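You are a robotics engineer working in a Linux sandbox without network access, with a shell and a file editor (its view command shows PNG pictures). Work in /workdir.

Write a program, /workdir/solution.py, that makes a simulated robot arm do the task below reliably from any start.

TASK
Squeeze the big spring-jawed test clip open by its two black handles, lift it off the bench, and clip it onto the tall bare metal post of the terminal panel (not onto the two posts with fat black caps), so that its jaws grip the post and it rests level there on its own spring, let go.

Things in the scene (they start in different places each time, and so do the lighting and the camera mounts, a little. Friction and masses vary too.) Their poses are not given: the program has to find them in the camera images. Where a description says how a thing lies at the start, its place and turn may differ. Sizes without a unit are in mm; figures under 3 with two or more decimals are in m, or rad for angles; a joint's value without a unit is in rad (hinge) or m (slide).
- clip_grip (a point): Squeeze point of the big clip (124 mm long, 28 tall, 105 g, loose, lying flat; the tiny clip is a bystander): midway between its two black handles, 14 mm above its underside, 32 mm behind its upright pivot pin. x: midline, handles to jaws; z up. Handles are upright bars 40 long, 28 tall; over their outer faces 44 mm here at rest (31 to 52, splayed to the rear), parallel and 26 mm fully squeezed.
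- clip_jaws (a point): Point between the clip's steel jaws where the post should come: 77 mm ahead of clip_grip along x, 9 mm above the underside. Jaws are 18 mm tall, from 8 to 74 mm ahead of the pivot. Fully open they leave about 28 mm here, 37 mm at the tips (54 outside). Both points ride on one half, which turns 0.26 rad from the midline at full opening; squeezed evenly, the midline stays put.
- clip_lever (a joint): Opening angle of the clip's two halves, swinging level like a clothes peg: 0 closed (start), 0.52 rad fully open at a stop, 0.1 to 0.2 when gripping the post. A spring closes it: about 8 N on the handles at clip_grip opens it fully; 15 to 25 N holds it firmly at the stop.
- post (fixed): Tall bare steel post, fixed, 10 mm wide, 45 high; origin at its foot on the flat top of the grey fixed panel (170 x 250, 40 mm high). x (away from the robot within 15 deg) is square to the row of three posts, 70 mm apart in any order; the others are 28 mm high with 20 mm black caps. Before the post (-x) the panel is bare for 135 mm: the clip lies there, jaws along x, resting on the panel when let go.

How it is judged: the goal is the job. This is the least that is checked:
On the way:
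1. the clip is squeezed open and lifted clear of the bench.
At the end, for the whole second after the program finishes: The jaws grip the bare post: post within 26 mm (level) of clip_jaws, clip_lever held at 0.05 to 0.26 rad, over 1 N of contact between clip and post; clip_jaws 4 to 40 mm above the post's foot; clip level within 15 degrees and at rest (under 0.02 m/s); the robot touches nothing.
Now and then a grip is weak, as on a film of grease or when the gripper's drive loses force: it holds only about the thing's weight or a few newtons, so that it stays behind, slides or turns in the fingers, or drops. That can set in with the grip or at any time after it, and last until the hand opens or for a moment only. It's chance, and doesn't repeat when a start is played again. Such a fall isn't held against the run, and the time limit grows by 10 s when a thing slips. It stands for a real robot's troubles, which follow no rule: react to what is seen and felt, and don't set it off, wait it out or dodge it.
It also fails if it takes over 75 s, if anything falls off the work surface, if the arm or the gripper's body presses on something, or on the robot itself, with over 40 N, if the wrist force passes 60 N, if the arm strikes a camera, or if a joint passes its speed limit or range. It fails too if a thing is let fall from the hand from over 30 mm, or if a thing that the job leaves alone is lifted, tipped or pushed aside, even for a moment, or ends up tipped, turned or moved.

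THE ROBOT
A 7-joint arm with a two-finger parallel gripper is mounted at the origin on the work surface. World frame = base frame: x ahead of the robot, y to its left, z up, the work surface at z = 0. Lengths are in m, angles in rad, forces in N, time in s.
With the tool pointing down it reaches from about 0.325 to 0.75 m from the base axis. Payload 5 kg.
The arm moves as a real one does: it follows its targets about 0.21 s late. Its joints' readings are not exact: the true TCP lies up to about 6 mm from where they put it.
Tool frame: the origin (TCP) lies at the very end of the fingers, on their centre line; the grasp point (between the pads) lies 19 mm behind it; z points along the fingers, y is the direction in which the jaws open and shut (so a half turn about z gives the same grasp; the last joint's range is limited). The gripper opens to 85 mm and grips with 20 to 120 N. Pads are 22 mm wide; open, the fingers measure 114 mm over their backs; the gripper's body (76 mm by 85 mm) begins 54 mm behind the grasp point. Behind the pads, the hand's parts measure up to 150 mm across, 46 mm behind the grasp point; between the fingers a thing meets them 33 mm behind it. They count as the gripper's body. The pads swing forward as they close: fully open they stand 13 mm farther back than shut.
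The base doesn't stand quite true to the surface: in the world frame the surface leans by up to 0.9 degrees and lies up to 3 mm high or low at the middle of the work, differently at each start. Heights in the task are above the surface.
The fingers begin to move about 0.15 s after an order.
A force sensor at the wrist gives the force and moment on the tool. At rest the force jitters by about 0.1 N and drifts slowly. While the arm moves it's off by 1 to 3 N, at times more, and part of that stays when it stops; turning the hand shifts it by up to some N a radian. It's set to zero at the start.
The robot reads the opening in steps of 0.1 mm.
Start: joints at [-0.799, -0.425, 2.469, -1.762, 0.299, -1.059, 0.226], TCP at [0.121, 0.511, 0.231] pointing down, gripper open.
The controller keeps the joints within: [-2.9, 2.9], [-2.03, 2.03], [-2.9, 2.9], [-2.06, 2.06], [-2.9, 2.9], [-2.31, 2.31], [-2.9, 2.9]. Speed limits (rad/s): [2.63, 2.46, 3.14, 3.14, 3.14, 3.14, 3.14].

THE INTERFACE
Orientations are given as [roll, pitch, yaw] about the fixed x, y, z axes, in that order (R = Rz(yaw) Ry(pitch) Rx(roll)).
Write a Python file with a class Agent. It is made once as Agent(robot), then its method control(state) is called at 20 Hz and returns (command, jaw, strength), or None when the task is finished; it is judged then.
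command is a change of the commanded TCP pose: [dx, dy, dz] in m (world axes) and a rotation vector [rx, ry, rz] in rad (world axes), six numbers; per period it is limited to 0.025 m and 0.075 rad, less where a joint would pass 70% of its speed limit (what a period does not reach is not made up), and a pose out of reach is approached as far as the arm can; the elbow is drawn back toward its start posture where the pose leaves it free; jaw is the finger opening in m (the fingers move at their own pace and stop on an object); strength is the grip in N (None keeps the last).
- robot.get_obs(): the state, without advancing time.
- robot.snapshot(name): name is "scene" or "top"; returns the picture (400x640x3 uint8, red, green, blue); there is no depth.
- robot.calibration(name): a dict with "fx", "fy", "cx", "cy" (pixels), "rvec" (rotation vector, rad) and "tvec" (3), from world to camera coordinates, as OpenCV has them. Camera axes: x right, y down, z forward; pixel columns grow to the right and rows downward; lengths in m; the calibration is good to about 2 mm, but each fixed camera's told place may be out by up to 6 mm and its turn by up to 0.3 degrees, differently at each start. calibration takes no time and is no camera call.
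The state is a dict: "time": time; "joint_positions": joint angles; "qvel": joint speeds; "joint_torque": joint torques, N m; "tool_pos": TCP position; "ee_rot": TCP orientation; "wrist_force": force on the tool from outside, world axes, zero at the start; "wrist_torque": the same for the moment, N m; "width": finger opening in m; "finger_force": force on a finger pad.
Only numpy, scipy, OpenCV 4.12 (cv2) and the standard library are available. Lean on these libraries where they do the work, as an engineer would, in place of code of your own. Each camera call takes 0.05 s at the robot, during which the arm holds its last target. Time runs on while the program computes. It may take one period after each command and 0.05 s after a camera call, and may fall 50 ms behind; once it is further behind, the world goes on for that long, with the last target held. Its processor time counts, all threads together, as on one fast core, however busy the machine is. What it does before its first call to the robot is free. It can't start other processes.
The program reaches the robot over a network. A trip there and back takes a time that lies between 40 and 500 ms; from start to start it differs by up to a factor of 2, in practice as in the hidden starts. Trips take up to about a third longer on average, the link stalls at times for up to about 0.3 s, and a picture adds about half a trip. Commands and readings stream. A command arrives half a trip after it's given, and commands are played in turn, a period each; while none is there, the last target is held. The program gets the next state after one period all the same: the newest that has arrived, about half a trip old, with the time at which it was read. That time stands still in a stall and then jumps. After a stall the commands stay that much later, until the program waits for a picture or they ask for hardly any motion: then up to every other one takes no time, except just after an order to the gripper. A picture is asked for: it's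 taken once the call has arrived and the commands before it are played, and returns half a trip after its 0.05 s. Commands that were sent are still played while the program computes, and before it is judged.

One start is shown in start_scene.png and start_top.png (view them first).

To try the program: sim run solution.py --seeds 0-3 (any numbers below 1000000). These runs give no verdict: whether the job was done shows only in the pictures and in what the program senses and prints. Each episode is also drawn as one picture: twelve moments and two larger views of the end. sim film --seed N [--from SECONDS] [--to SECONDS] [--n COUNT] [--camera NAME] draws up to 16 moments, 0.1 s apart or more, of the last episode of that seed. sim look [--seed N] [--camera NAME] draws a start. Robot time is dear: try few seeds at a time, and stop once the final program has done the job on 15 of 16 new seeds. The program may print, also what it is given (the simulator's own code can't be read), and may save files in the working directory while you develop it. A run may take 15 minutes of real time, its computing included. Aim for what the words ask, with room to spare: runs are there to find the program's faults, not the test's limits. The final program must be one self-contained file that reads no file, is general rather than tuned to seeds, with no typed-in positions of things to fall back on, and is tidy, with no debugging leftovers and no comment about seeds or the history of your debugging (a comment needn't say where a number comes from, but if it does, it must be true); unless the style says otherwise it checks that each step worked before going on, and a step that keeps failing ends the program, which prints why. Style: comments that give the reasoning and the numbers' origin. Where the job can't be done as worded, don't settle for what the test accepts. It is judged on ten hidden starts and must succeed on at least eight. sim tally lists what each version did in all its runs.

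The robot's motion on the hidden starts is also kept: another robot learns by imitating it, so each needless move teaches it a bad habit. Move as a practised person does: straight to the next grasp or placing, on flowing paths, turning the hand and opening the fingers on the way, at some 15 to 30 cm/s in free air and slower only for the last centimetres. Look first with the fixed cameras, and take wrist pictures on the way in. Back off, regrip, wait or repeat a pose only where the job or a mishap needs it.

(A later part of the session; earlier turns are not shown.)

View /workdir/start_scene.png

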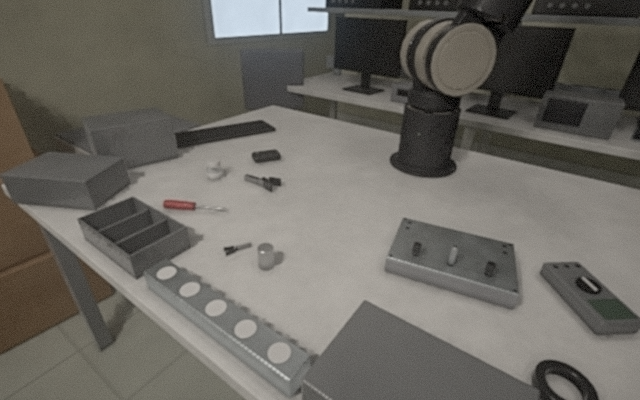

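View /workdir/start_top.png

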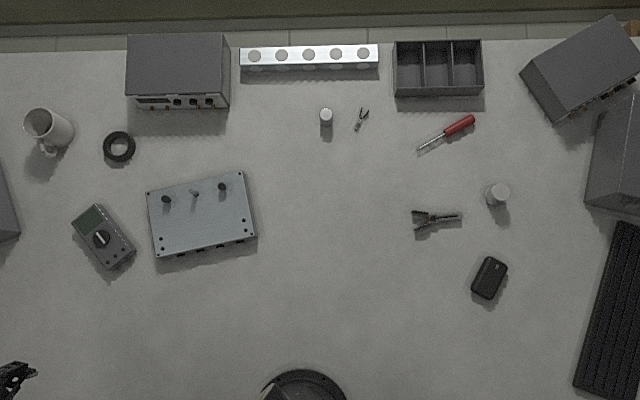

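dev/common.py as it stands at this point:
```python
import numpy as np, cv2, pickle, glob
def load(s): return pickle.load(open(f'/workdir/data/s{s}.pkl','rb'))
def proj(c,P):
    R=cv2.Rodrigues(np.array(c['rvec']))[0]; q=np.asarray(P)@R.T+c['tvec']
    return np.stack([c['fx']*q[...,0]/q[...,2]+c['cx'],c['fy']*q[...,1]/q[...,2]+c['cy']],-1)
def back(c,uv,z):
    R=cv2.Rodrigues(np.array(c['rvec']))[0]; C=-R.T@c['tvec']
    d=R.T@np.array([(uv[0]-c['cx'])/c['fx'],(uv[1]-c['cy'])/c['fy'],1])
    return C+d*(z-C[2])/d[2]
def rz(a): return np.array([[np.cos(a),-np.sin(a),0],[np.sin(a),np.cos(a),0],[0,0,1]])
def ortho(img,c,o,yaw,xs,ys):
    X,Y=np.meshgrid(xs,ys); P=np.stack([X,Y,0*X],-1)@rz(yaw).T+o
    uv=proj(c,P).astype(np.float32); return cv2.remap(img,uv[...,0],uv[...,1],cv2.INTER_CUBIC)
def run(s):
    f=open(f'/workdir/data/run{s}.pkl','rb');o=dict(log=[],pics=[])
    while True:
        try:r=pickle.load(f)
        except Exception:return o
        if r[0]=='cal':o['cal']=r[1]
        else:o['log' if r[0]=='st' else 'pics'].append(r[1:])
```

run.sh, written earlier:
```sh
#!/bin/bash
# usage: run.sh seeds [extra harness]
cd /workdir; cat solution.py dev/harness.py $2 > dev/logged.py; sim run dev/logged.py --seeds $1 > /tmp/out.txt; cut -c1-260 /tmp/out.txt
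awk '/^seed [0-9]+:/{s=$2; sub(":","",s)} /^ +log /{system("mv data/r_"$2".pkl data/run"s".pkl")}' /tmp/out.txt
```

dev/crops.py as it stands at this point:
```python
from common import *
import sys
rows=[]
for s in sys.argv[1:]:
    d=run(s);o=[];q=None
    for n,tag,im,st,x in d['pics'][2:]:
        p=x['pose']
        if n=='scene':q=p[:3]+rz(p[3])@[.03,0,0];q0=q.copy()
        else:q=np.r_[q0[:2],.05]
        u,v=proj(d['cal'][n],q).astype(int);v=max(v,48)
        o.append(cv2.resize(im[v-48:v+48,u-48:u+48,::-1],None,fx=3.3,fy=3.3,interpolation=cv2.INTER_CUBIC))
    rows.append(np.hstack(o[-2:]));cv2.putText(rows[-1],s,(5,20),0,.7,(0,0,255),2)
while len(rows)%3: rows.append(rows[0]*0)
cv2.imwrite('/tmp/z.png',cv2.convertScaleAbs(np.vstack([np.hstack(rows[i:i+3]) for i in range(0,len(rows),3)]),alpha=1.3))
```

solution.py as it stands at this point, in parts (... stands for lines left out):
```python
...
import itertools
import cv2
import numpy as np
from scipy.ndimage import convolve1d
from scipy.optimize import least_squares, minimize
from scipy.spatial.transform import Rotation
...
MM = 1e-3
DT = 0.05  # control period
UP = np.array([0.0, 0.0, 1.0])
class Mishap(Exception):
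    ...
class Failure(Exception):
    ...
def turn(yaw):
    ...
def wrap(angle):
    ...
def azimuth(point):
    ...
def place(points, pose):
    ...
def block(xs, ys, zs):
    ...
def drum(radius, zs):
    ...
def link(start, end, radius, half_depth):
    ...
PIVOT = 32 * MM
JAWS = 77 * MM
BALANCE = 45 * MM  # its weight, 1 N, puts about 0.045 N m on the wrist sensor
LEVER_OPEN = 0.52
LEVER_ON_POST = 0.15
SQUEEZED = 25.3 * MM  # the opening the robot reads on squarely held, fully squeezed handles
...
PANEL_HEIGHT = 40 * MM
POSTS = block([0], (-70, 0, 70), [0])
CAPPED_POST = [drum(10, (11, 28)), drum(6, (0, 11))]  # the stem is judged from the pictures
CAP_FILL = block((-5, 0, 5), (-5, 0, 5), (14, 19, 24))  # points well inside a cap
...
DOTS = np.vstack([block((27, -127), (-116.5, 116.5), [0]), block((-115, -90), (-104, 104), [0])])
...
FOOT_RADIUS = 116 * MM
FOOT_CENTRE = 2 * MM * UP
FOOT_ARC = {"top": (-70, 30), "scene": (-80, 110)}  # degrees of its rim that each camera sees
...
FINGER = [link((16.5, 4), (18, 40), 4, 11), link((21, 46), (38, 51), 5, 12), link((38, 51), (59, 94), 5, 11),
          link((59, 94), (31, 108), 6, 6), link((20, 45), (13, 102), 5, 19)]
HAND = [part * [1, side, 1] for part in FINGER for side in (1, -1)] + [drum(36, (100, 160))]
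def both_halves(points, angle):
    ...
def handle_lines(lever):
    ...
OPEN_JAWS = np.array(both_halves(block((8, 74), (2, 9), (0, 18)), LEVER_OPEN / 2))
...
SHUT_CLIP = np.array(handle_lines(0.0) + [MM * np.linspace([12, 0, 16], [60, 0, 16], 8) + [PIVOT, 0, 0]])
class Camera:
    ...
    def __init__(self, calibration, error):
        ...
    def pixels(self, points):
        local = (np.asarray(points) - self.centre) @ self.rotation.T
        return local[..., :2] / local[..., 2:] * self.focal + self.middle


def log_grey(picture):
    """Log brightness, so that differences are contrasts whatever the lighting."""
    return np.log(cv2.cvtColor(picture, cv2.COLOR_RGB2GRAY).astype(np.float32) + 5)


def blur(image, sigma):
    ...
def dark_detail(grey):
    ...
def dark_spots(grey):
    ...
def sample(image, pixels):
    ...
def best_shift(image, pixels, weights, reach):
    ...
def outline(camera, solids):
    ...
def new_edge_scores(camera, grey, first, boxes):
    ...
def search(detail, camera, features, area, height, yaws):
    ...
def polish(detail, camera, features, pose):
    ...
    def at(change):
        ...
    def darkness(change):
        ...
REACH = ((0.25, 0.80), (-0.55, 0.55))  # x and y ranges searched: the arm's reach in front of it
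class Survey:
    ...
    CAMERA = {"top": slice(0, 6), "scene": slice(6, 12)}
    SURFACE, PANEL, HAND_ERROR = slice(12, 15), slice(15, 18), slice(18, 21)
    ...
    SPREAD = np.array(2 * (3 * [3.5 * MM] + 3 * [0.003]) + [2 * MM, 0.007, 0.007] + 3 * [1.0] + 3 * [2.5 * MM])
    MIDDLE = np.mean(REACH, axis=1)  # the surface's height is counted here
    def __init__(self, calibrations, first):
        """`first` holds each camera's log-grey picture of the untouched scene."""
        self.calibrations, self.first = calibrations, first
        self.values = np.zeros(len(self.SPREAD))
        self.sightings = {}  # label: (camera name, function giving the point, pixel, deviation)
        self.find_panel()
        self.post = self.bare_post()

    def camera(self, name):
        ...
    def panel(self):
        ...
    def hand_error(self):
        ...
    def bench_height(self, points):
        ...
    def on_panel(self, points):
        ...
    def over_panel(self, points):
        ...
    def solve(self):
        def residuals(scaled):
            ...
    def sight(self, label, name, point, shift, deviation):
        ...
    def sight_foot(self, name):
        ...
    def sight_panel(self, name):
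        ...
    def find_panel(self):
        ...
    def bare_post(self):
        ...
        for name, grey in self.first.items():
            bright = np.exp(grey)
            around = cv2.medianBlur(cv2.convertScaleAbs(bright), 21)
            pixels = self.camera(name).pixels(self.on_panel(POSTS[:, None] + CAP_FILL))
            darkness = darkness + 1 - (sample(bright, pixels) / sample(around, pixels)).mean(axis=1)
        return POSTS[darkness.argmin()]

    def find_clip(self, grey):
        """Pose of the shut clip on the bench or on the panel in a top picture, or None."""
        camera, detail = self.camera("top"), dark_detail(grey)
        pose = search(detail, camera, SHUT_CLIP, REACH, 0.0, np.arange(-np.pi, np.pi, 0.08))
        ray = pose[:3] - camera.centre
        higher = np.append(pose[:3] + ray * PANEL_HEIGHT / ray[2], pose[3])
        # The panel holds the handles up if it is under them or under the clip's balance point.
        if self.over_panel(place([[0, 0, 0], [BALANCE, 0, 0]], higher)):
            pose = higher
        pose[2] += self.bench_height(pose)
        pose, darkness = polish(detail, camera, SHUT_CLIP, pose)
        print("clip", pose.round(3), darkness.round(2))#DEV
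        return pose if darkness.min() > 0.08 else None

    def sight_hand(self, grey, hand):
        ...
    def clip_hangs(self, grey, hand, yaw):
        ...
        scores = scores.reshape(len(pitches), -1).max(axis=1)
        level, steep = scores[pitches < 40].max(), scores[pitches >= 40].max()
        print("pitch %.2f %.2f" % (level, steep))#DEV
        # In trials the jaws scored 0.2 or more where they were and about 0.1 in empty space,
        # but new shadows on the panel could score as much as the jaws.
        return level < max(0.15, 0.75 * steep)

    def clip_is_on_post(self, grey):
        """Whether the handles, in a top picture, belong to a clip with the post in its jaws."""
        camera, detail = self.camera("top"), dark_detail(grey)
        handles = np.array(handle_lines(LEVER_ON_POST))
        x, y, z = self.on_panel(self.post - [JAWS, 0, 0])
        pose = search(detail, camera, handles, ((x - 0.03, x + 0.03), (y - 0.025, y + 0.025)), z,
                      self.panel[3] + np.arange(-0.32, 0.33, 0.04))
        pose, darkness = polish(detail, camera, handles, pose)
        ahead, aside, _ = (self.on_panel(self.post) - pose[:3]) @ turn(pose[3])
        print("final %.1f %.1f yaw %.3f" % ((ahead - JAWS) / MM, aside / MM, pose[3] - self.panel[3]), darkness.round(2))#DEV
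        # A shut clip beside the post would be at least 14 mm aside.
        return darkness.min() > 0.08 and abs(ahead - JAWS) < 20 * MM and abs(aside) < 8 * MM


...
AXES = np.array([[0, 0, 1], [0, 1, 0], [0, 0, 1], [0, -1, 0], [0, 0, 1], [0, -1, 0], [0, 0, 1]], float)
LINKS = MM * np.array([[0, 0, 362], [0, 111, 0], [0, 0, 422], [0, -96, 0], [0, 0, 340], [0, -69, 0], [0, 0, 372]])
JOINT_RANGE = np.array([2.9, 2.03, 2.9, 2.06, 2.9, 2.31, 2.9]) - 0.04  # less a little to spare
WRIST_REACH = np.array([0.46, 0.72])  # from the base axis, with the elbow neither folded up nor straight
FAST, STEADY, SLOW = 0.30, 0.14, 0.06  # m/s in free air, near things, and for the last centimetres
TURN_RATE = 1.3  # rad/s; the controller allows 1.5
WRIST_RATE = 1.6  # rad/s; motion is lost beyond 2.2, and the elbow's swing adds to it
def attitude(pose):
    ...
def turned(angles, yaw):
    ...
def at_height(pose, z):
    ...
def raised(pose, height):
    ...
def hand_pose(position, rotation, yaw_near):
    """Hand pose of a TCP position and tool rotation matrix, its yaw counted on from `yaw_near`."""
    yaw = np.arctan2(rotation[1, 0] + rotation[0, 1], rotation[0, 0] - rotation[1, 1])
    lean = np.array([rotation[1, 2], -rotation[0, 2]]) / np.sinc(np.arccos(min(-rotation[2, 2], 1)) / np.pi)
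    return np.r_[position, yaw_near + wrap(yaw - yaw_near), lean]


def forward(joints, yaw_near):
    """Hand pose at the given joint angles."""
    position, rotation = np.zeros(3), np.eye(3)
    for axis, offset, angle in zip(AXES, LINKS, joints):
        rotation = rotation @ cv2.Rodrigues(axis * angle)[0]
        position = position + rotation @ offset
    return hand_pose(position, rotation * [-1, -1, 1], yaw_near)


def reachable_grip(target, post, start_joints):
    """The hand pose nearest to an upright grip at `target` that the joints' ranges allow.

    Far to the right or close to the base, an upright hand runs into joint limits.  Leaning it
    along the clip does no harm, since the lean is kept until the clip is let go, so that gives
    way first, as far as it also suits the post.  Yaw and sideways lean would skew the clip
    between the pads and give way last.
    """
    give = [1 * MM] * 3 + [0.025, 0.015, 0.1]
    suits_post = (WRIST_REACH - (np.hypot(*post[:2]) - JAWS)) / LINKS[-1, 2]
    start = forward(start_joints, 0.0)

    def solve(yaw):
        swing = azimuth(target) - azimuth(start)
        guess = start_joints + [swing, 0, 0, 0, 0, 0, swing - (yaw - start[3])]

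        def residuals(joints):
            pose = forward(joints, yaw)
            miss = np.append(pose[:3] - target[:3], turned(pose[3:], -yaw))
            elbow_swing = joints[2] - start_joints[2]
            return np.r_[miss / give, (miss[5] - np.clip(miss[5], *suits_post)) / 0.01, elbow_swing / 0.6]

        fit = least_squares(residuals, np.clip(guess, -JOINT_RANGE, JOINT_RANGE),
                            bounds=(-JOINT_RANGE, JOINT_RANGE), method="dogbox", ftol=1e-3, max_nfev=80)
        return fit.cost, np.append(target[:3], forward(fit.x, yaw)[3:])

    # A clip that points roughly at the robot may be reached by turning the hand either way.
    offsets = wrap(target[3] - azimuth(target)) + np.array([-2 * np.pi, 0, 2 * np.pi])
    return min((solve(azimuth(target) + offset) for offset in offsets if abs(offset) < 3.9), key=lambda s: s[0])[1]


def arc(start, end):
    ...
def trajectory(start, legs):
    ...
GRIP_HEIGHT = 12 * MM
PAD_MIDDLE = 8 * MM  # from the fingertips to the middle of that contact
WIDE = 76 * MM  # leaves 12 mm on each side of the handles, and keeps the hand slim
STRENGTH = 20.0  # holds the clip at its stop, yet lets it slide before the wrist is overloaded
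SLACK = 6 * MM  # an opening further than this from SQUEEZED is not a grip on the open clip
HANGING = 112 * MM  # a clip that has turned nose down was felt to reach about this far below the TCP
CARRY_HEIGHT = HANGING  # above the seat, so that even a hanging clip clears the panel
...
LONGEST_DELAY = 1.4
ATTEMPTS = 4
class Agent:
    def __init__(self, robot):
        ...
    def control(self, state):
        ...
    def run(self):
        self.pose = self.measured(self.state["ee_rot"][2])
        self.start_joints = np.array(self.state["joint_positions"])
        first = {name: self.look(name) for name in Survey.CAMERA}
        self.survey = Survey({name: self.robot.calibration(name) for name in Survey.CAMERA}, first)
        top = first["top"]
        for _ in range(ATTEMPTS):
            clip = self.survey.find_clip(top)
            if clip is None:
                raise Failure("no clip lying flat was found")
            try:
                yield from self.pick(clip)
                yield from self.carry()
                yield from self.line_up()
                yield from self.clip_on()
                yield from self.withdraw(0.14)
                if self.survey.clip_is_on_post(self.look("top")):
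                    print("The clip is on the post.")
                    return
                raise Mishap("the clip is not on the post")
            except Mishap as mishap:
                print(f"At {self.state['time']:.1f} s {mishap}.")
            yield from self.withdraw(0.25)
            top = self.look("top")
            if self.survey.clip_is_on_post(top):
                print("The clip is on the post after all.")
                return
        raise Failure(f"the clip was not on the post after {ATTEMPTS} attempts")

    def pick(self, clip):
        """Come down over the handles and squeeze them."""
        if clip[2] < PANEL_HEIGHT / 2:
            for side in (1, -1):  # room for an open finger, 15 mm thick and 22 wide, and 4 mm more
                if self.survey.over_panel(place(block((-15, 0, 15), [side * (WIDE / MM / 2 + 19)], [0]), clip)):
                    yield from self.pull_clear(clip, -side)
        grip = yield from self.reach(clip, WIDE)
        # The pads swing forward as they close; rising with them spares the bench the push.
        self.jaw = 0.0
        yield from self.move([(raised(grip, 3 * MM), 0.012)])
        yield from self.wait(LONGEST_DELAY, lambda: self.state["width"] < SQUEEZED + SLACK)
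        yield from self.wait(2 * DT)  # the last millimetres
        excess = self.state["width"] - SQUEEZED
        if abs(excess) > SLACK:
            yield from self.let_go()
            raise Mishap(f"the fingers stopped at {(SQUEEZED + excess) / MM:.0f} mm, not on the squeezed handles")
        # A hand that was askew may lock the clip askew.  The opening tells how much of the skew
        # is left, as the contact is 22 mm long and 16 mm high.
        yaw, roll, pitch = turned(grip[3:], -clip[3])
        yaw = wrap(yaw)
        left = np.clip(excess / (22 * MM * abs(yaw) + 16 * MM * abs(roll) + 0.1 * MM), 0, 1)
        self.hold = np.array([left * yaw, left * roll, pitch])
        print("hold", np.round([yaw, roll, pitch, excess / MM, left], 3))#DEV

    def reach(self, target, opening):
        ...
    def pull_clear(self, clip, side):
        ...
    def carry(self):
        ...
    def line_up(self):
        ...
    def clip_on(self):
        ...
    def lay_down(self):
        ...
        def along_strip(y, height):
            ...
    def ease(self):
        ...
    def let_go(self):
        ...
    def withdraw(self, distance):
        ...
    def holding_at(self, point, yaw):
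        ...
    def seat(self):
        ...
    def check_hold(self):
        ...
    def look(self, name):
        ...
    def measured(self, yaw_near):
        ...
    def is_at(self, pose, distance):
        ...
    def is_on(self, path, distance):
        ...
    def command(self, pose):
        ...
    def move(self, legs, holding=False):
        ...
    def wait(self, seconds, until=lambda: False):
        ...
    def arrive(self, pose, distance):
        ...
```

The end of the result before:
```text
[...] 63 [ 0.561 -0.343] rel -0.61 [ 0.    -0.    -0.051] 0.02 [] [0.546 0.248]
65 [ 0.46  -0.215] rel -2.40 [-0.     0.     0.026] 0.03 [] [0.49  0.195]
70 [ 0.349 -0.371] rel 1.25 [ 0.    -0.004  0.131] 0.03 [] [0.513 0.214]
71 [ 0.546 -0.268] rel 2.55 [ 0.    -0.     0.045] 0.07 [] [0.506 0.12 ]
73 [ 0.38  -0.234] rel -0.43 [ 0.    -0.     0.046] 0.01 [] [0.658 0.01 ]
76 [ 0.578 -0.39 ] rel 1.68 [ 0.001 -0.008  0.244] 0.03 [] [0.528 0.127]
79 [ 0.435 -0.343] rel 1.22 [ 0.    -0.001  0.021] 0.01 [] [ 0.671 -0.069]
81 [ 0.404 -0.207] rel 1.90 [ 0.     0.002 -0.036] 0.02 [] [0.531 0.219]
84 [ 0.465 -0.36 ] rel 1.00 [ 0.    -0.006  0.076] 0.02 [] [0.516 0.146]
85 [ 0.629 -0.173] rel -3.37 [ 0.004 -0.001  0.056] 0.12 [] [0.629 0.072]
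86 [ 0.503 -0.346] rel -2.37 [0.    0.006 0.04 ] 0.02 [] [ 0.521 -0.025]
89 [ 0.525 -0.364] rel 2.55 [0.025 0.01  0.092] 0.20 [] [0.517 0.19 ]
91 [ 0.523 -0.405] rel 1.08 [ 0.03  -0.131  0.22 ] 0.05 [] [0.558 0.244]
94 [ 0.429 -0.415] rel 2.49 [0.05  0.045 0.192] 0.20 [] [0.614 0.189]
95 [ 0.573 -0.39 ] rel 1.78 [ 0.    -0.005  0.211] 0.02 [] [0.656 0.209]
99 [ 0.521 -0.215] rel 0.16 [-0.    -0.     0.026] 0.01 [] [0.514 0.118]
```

```bash
cd /workdir; cat >> dev/inject.py <<'E'
    def pick(s, clip):
        if s.plan and s.plan[1]==8 and not hasattr(s,'done'):
            s.done=1; s.plan=('carry',34,10,.04); yield from s.pull_clear(clip,1)
        yield from super().pick(clip)
E
dev/run.sh 0,1,2,4,5 dev/inject.py | grep -v "^seed.*drawn"
```

```text
seed 0: stopped at 21.02 s: the force at the wrist passed 60 N (21.02 s, 0.4 s of it while the program computed)
  peaks (forces smoothed over 0.04 s; joint_speed as a share of its limit): {'wrist_N': 60.12, 'joint_speed': 0.4}
  printed:
    log -0.09117
    inject ('carry', 25, 8, 0.031)
    clip [ 0.411 -0.284 -0.    -0.398] [0.48 0.36 0.58]
    hold [ 0.     0.    -0.    -0.017  0.   ]
    hand [-0.1  0.4] 0.31
    pitch 0.07 0.20
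    At 14.7 s the clip had slipped in the fingers and was laid down.
    final 3.4 18.4 yaw -0.218 [0.03 0.05]
    clip [0.648 0.429 0.004 1.036] [0.63 0.45 0.12]
seed 1: ran (27.99 s, 0.4 s of it while the program computed)
  peaks (forces smoothed over 0.04 s; joint_speed as a share of its limit): {'wrist_N': 14.0, 'joint_speed': 0.56}
  printed:
    log -0.06969
    inject ('carry', 28, 8, 0.06)
    clip [ 4.390e-01 -1.560e-01 -1.000e-03 -1.647e+00] [0.47 0.45 0.47]
    hold [ 0.     0.     0.    -0.017  0.   ]
    At 9.8 s the clip dropped out of the fingers.
    final 22.0 36.0 yaw -0.145 [-0.    0.26]
    clip [ 0.412 -0.065 -0.001  0.549] [0.52 0.4  0.49]
    gate
    lost [ 2.  5.  0. -4.  1. -0.] [-2.16 -0.93  2.34 -2.06  0.95 -0.76 -1.  ]
    hold [0.    0.003 0.146 2.079 1.   ]
    hand [1.5 0.3] 0.17
    pitch 0.41 0.37
    shift [-0.1 -2.4  0.2]
    touch -2.9 [0.3 1.8 9.1] -1.7
    final -1.4 1.0 yaw 0.009 [0.22 0.28]
    The clip is on the post.
seed 2: ran (32.65 s, 0.32 s of it while the program computed)
  peaks (forces smoothed over 0.04 s; joint_speed as a share of its limit): {'wrist_N': 11.89, 'joint_speed': 0.44}
  printed:
    log -0.10151
    inject ('carry', 20, 8, 0.036)
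    clip [ 6.250e-01 -2.580e-01 -1.000e-03 -2.706e+00] [0.46 0.41 0.3 ]
    hold [ 0.     0.     0.    -0.017  0.   ]
    hand [1.  0.4] 0.21
    pitch 0.13 0.31
    At 15.9 s the clip had slipped in the fingers and was laid down.
    final 19.2 43.3 yaw -0.221 [0.   0.41]
    clip [ 0.581  0.248  0.042 -1.761] [0.91 0.86 0.93]
    hold [-0.    -0.     0.    -0.017  0.   ]
    hand [ 0.3 -0.2] 0.24
    pitch 0.30 0.15
    shift [ 0.2 -0.1 -0.4]
    touch 1.3 [-0.6 -0.8  4.8] -0.9
    final 2.6 1.4 yaw -0.001 [0.53 0.31]
    The clip is on the post.
seed 4: ran (36.58 s, 0.43 s of it while the program computed)
  peaks (forces smoothed over 0.04 s; joint_speed as a share of its limit): {'wrist_N': 12.48, 'joint_speed': 0.42}
  printed:
    log -0.08095
    inject ('line_up', 0, 5, 0.06)
    clip [ 0.631 -0.231 -0.     2.016] [0.3  0.4  0.52]
    hold [ 0.     0.    -0.     0.114  1.   ]
    At 11.3 s the clip dropped out of the fingers.
    final -9.3 -5.4 yaw 0.373 [0.   0.01]
    clip [ 4.410e-01  3.690e-01 -1.000e-03 -1.994e+00] [0.36 0.46 0.27]
    At 17.7 s the fingers stopped at 15 mm, not on the squeezed handles.
    final 16.4 -8.1 yaw -0.129 [0. 0.]
    clip [ 0.367  0.122 -0.     2.793] [0.44 0.43 0.33]
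    hold [ 0.     0.029 -0.178 -0.017  0.   ]
    hand [ 0.5 -1. ] 0.23
    pitch 0.34 0.14
    shift [ 0.8 -0.3 -1.7]
    touch -2.0 [-0.9  1.8  9. ] -1.7
    final 3.1 -0.8 yaw 0.015 [0.32 0.42]
    The clip is on the post.
seed 5: ran (35.13 s, 0.54 s of it while the program computed)
  peaks (forces smoothed over 0.04 s; joint_speed as a share of its limit): {'wrist_N': 26.3, 'joint_speed': 0.42}
  printed:
    log -0.08382
    inject ('carry', 8, 8, 0.06)
    clip [ 5.030e-01 -2.020e-01 -1.000e-03  1.086e+00] [0.44 0.46 0.38]
    At 7.9 s the clip lay too close to the panel and was pulled clear.
    final -2.7 17.8 yaw -0.119 [0.21 0.4 ]
    clip [0.462 0.255 0.041 2.008] [0.45 0.37 0.65]
    At 14.8 s the fingers stopped at 12 mm, not on the squeezed handles.
    final 24.5 -28.1 yaw 0.186 [0.37 0.  ]
    clip [ 4.610e-01 -1.770e-01 -1.000e-03  1.103e+00] [0.48 0.48 0.49]
    hold [ 0.    -0.     0.     0.507  1.   ]
    At 25.4 s the clip dropped out of the fingers.
    final 21.9 -26.6 yaw 0.177 [ 0.38 -0.  ]
    clip [ 0.355  0.544  0.003 -1.848] [0.32 0.89 0.33]
    At 31.5 s the fingers stopped at 13 mm, not on the squeezed handles.
    final 21.9 -26.8 yaw 0.179 [ 0.39 -0.  ]
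    Giving up: the clip was not on the post after 4 attempts
5 run
```

```bash
cd /workdir/dev; mkdir -p ../data/inj; for s in 0 1 2 3 4 5; do cp ../data/run$s.pkl ../data/inj/; done; python3 - <<'E'
from common import *
o=[]
for s in (0,1,2,4,5):
    for n,tag,im,st,x in run(s)['pics'][2:]:
        if n=='top': o.append(im[...,::-1].copy());cv2.putText(o[-1],'%d %.1f'%(s,st['time']),(300,390),0,.7,(0,0,255),2)
print(len(o))
while len(o)%3:o.append(o[0]*0)
cv2.imwrite('/tmp/z.png',cv2.convertScaleAbs(np.vstack([np.hstack(o[i:i+3]) for i in range(0,len(o),3)]),alpha=1.3))
E
```

View /tmp/z.png

```text
12
```

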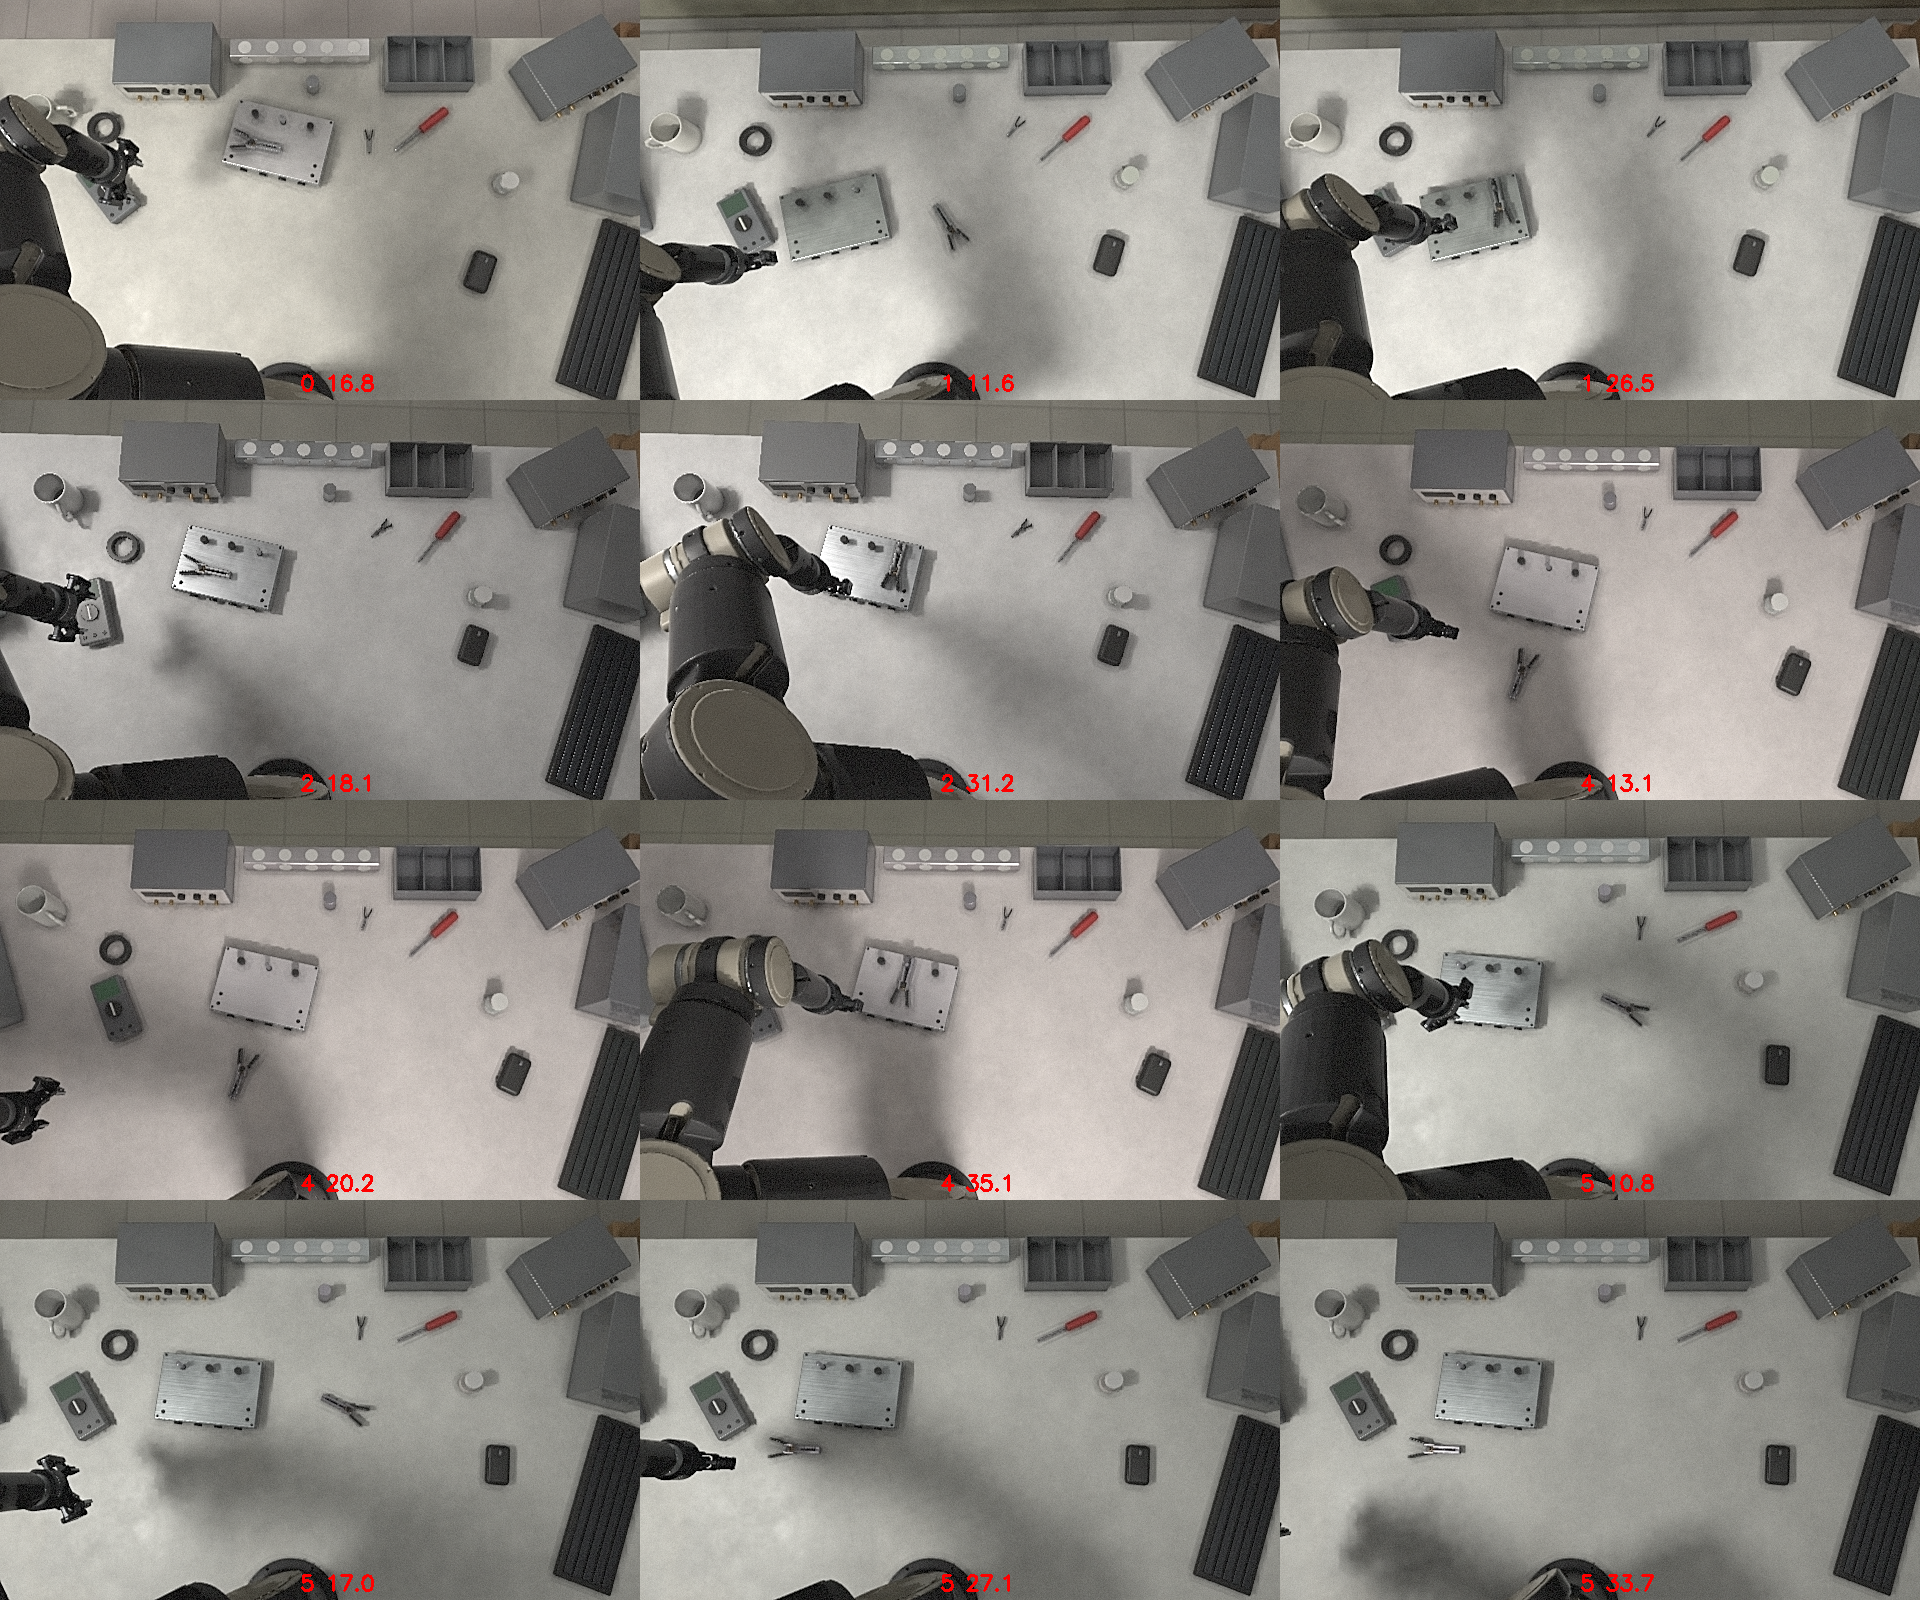

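```bash
cd /workdir; python3 - <<'E'
s=open('solution.py').read()
def rep(a,b):
    global s
    assert s.count(a)==1,a
    s=s.replace(a,b)
def between(a,b,new):
    global s
    i=s.index(a);j=s.index(b,i);s=s[:i]+new+s[j:]
between("def forward(","def reachable_grip",'''def chain(joints):
    """The ends of all links, and the tool's rotation matrix, at the given joint angles."""
    ends, rotation = [np.zeros(3)], np.eye(3)
    for axis, offset, angle in zip(AXES, LINKS, joints):
        rotation = rotation @ cv2.Rodrigues(axis * angle)[0]
        ends.append(ends[-1] + rotation @ offset)
    return ends, rotation * [-1, -1, 1]


def forward(joints, yaw_near):
    """Hand pose at the given joint angles."""
    ends, rotation = chain(joints)
    return hand_pose(ends[-1], rotation, yaw_near)


def arm_spheres(joints):
    """Centres and radii of spheres that together cover the arm and its open hand."""
    ends, _ = chain(joints)
    return [(centre, radius) for start, end, radius in zip(ends, ends[1:], 6 * [0.11] + [0.075])
            for centre in np.linspace(start, end, 10)]


''')
rep('''        self.post = self.bare_post()
''','''        self.post = self.bare_post()
        self.first_clip = self.find_clip(dark_detail(first["top"]))
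''')
rep('''    def find_clip(self, grey):
        """Pose of the shut clip on the bench or on the panel in a top picture, or None."""
        camera, detail = self.camera("top"), dark_detail(grey)
''','''    def loose_detail(self, grey, spheres):
        """Dark detail of a later top picture, without the arm and the things that never move."""
        camera = self.camera("top")
        clutter = cv2.dilate(np.maximum(dark_detail(self.first["top"]), 0), None)
        camera.blank(clutter, place([PIVOT + 12 * MM, 0, 0], self.first_clip), 70 * MM)  # where the clip lay
        detail = dark_detail(grey) - clutter
        for centre, radius in spheres:
            camera.blank(detail, centre, radius)
        return detail

    def find_clip(self, detail):
        """Pose of the shut clip on the bench or on the panel in a top picture's detail, or None."""
        camera = self.camera("top")
''')
rep('''    def clip_is_on_post(self, grey):
        """Whether the handles, in a top picture, belong to a clip with the post in its jaws."""
        camera, detail = self.camera("top"), dark_detail(grey)
''','''    def clip_is_on_post(self, detail):
        """Whether a top picture's detail shows the handles of a clip with the post in its jaws."""
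        camera = self.camera("top")
''')
rep('''* self.focal + self.middle

''','''* self.focal + self.middle

    def blank(self, image, centre, radius):
        """Set an image to zero where it shows a sphere."""
        size = self.focal[0] * radius / ((centre - self.centre) @ self.rotation[2])
        cv2.circle(image, self.pixels(centre).astype(int).tolist(), int(size), 0, cv2.FILLED)

''')
between('        top = first["top"]\n','    def pick(self','''        clip = self.survey.first_clip
        for _ in range(ATTEMPTS):
            if clip is None:
                raise Failure("no clip lying flat was found")
            try:
                yield from self.pick(clip)
                yield from self.carry()
                yield from self.line_up()
                yield from self.clip_on()
                distance = 0.14  # enough to see the post past the hand
            except Mishap as mishap:
                print(f"At {self.state['time']:.1f} s {mishap}.")
                distance = 0.25  # a dropped clip flies on the way the hand went
            for _ in range(2):
                yield from self.withdraw(distance)
                detail = self.survey.loose_detail(self.look("top"), arm_spheres(self.state["joint_positions"]))
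                if self.survey.clip_is_on_post(detail):
                    print("The clip is on the post.")
                    return
                clip = self.survey.find_clip(detail)
                if clip is not None:
                    break
                distance = 0.35  # the arm may still be hiding it
            print("The clip is not on the post.")
        raise Failure(f"{ATTEMPTS} attempts have failed")

''')
open('solution.py','w').write(s)
E
cd dev; cat > t7.py <<'E'
import sys;sys.path.insert(0,'..')
from solution import *
from common import run
np.set_printoptions(precision=3,suppress=True,linewidth=200)
o=[]
for s in sys.argv[1:]:
    d=run(s);S=Survey(d['cal'],{p[0]:log_grey(p[2]) for p in d['pics'][:2]})
    for n,tag,im,st,x in d['pics'][2:]:
        if n!='top':continue
        print('--',s,st['time']);D=S.loose_detail(log_grey(im),arm_spheres(st['joint_positions']));on=S.clip_is_on_post(D);c=S.find_clip(D);print(on)
        o.append(cv2.convertScaleAbs(np.maximum(D,0)*500+40*(D==0)))
        if c is not None:
            for q in S.camera('top').pixels(place(SHUT_CLIP,c))[:,[0,-1]].reshape(-1,2):cv2.circle(o[-1],q.astype(int).tolist(),5,200)
            S.camera('top').blank(D,place([.044,0,0],c),.075);print('   without:',end=' ');S.find_clip(D)
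while len(o)%3:o.append(o[0]*0)
cv2.imwrite('/tmp/z.png',np.vstack([np.hstack(o[i:i+3]) for i in range(0,len(o),3)]))
E
python3 t7.py 0 1 2 4 5 7 29 91
```

View /tmp/z.png

```text
clip [ 0.411 -0.284 -0.    -0.398] [0.48 0.36 0.58]
-- 0 16.8167
final 3.4 18.3 yaw -0.216 [0.03 0.05]
clip [ 0.653  0.117  0.042 -1.795] [0.29 0.03 0.25]
False
clip [ 0.439 -0.156 -0.001 -1.647] [0.47 0.45 0.47]
-- 1 11.55
final -13.4 14.7 yaw 0.136 [-0.   -0.01]
clip [ 0.412 -0.065 -0.001  0.549] [0.51 0.39 0.48]
False
   without: clip [ 0.405  0.358  0.039 -0.022] [0.03 0.02 0.  ]
-- 1 26.5333
final -1.3 0.6 yaw 0.015 [0.2  0.27]
clip [0.462 0.165 0.038 0.252] [0.13 0.21 0.23]
True
   without: clip [0.544 0.258 0.038 1.546] [-0.07  0.01  0.08]
clip [ 0.625 -0.258 -0.001 -2.706] [0.46 0.41 0.3 ]
-- 2 18.1
final -9.7 -49.6 yaw 0.379 [ 0.04 -0.01]
clip [ 0.581  0.248  0.042 -1.76 ] [0.91 0.46 0.91]
False
   without: clip [0.792 0.42  0.004 1.362] [-0.02  0.15 -0.01]
-- 2 31.175
final 2.5 1.3 yaw -0.001 [0.52 0.31]
clip [ 0.538  0.091  0.041 -0.184] [0.41 0.19 0.45]
True
   without: clip [0.792 0.313 0.003 1.376] [-0.    0.13  0.  ]
clip [ 0.631 -0.231 -0.     2.016] [0.3  0.4  0.52]
-- 4 13.125
final 29.5 4.8 yaw 0.131 [-0.01  0.  ]
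clip [ 0.368  0.122 -0.     2.8  ] [0.49 0.42 0.31]
False
   without: clip [ 0.631 -0.23  -0.     2.025] [0.01 0.01 0.  ]
-- 4 20.2333
final 8.1 3.3 yaw 0.113 [-0.01 -0.  ]
clip [ 0.368  0.122 -0.     2.795] [0.43 0.42 0.32]
False
   without: clip [ 0.628 -0.229 -0.     2.052] [0.01 0.   0.01]
-- 4 35.1
final 3.1 -1.0 yaw 0.016 [0.32 0.42]
clip [ 0.51   0.088  0.039 -0.195] [0.27 0.37 0.41]
True
   without: clip [ 0.787  0.317 -0.001  1.907] [ 0.05 -0.17  0.01]
clip [ 0.503 -0.202 -0.001  1.086] [0.44 0.46 0.38]
-- 5 10.8417
final -28.8 -1.4 yaw 0.285 [0. 0.]
clip [ 0.461 -0.177 -0.001  1.1  ] [0.51 0.46 0.42]
False
   without: clip [ 0.585 -0.209 -0.001 -2.552] [0.   0.01 0.01]
-- 5 16.9583
final 26.2 -6.6 yaw 0.291 [-0.01 -0.01]
clip [ 0.461 -0.177 -0.001  1.104] [0.47 0.48 0.49]
False
   without: clip [0.297 0.297 0.002 0.421] [0.01 0.01 0.01]
-- 5 27.05
final 26.4 -7.5 yaw 0.318 [-0.01 -0.01]
clip [ 0.386  0.377  0.002 -1.636] [0.48 0.57 0.42]
False
   without: clip [ 0.515 -0.14  -0.001 -1.852] [0.   0.01 0.01]
-- 5 33.725
final 26.3 -6.5 yaw 0.302 [-0.01 -0.01]
clip [ 0.386  0.375  0.002 -1.642] [0.43 0.48 0.82]
False
   without: clip [ 0.384  0.384  0.002 -1.744] [0.01 0.06 0.  ]
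clip [ 0.499 -0.352 -0.003 -0.109] [0.35 0.45 0.52]
-- 7 16.325
final -0.2 1.5 yaw -0.021 [0.43 0.44]
clip [ 0.503  0.071  0.041 -0.132] [0.3  0.4  0.29]
True
   without: clip [ 0.485 -0.367 -0.003 -0.282] [0.   0.01 0.  ]
clip [ 0.629 -0.098 -0.001  3.068] [0.5  0.53 0.61]
-- 29 15.2333
final 3.6 -0.8 yaw 0.019 [0.71 0.43]
clip [ 0.608  0.103  0.037 -0.086] [0.61 0.31 0.62]
True
   without: clip [ 0.56  -0.06  -0.001  0.162] [0.09 0.01 0.01]
clip [ 0.516 -0.409  0.001  0.386] [0.3  0.2  0.48]
-- 91 18.45
final -0.7 -1.2 yaw 0.021 [0.25 0.36]
clip [ 0.496  0.31   0.037 -0.036] [0.25 0.12 0.18]
True
   without: clip [ 0.559 -0.429  0.002 -0.247] [ 0.    0.06 -0.01]
```

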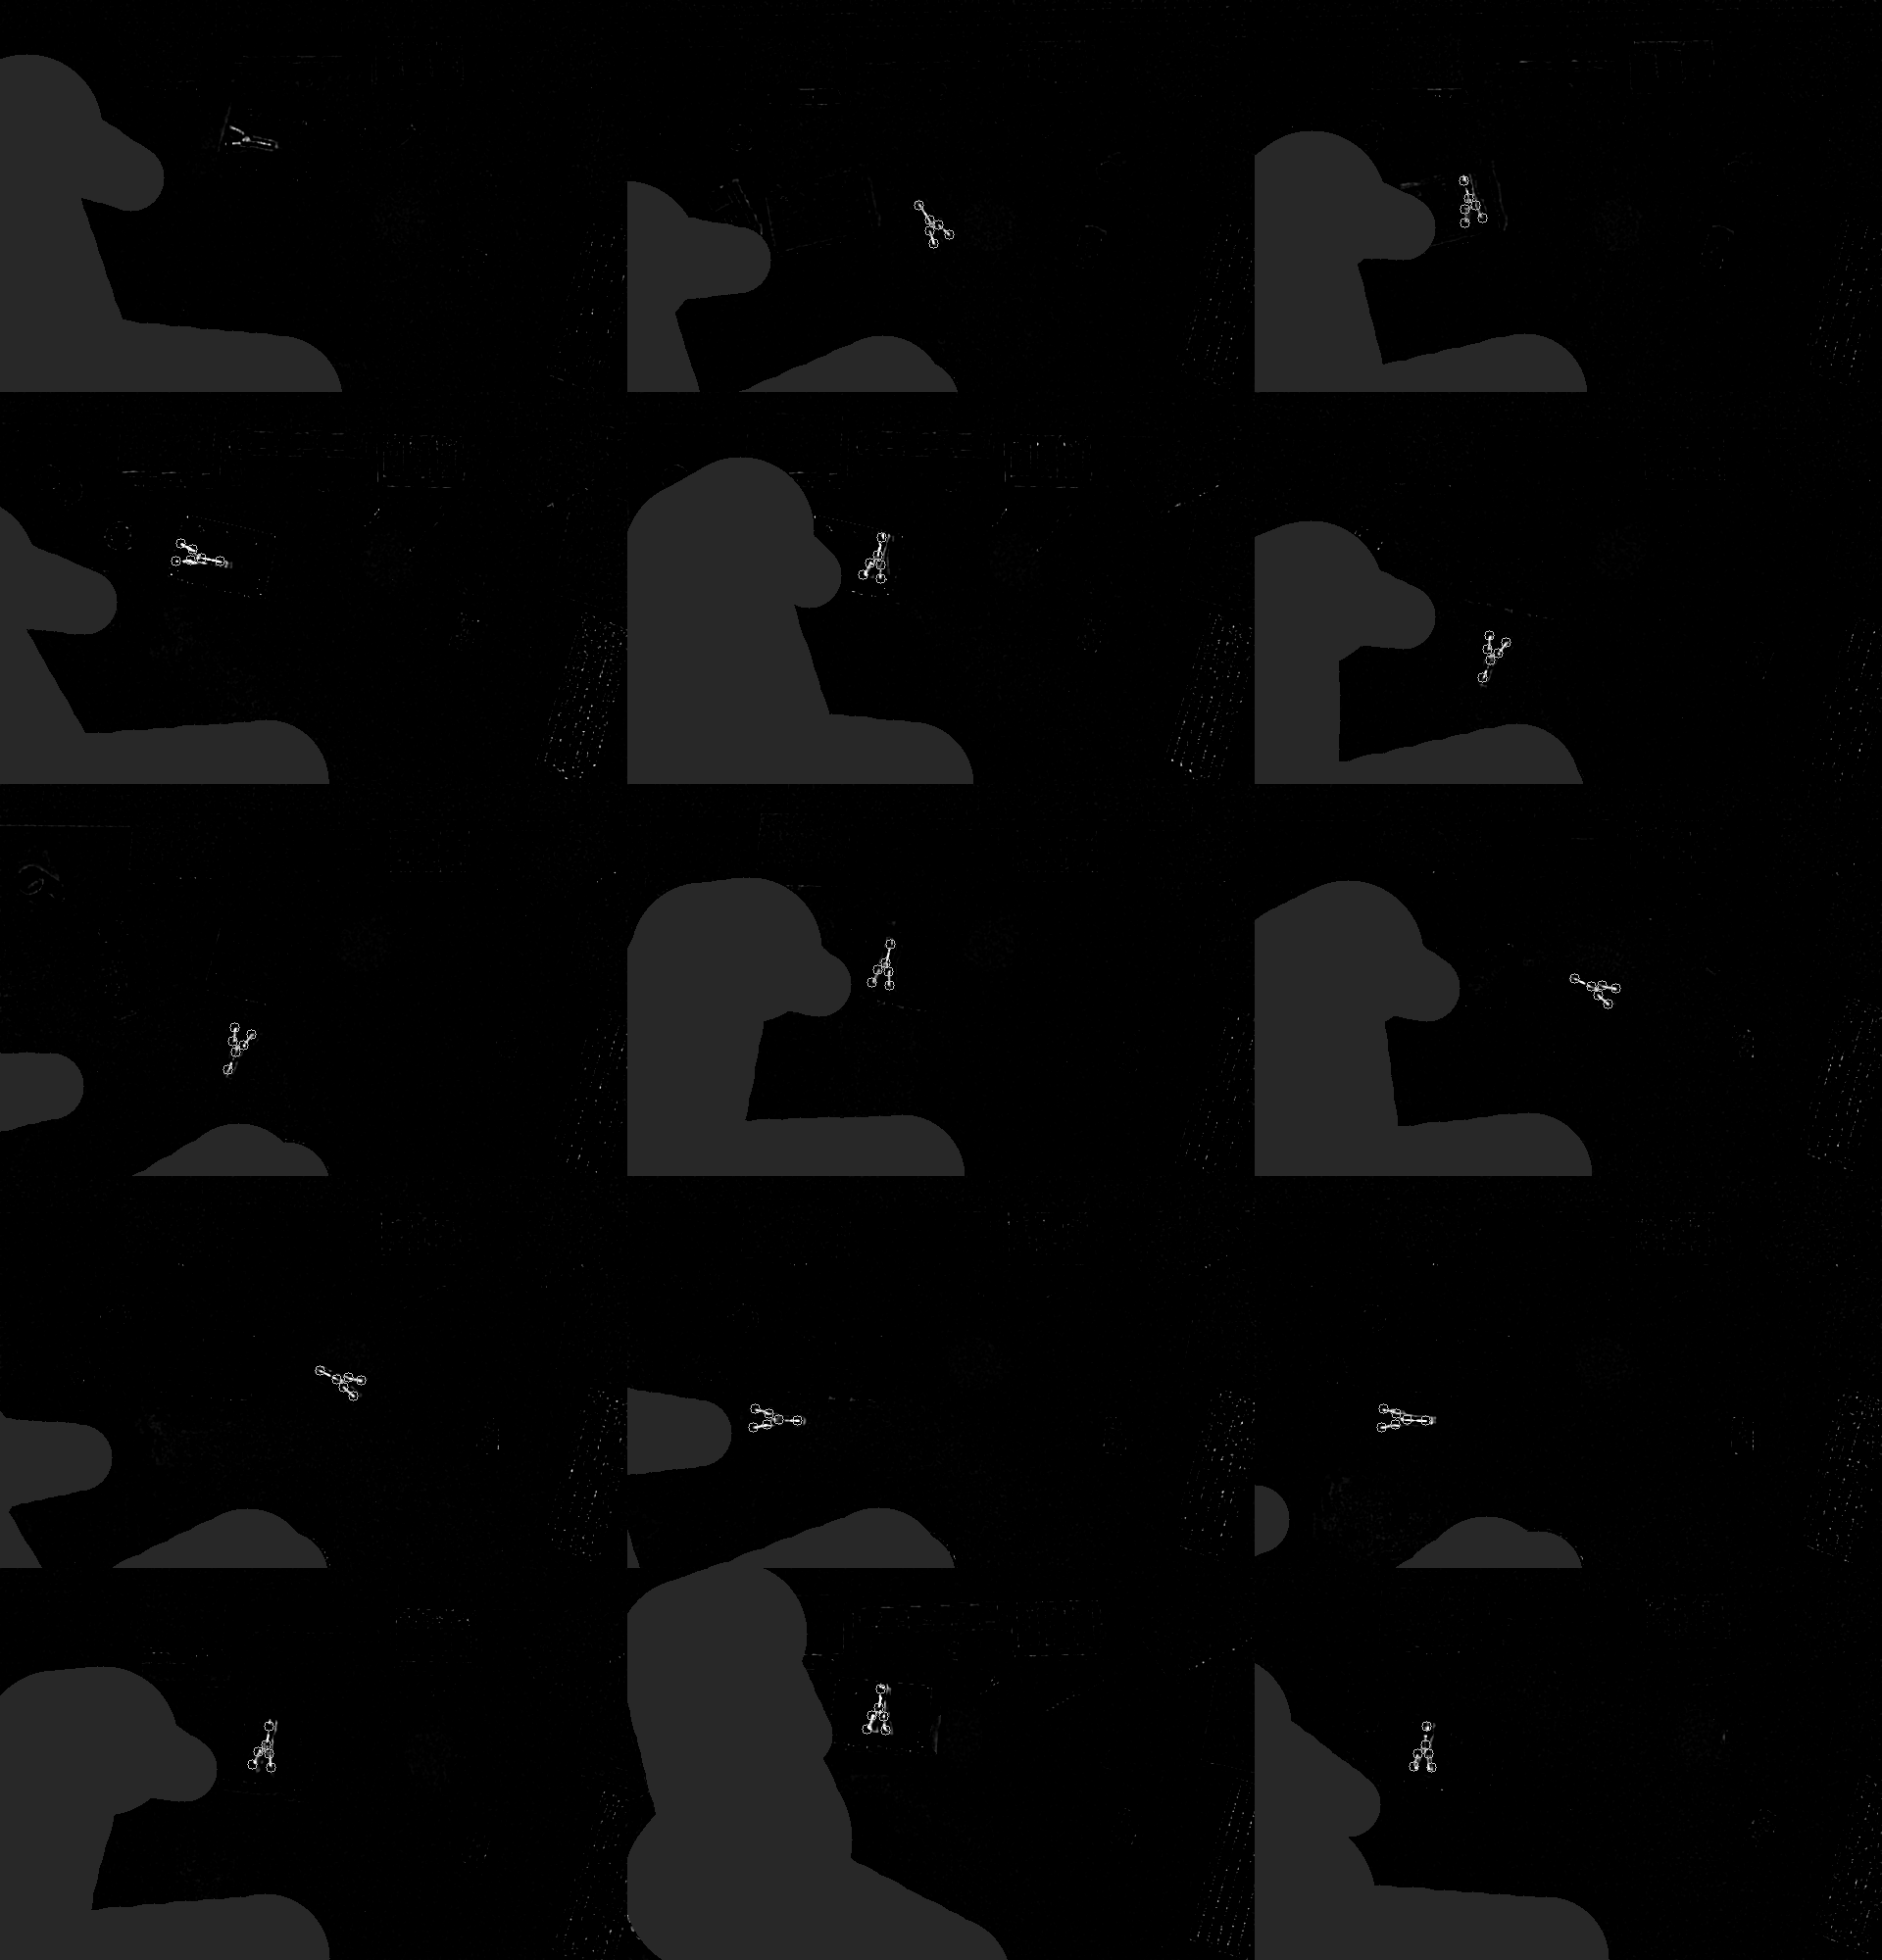

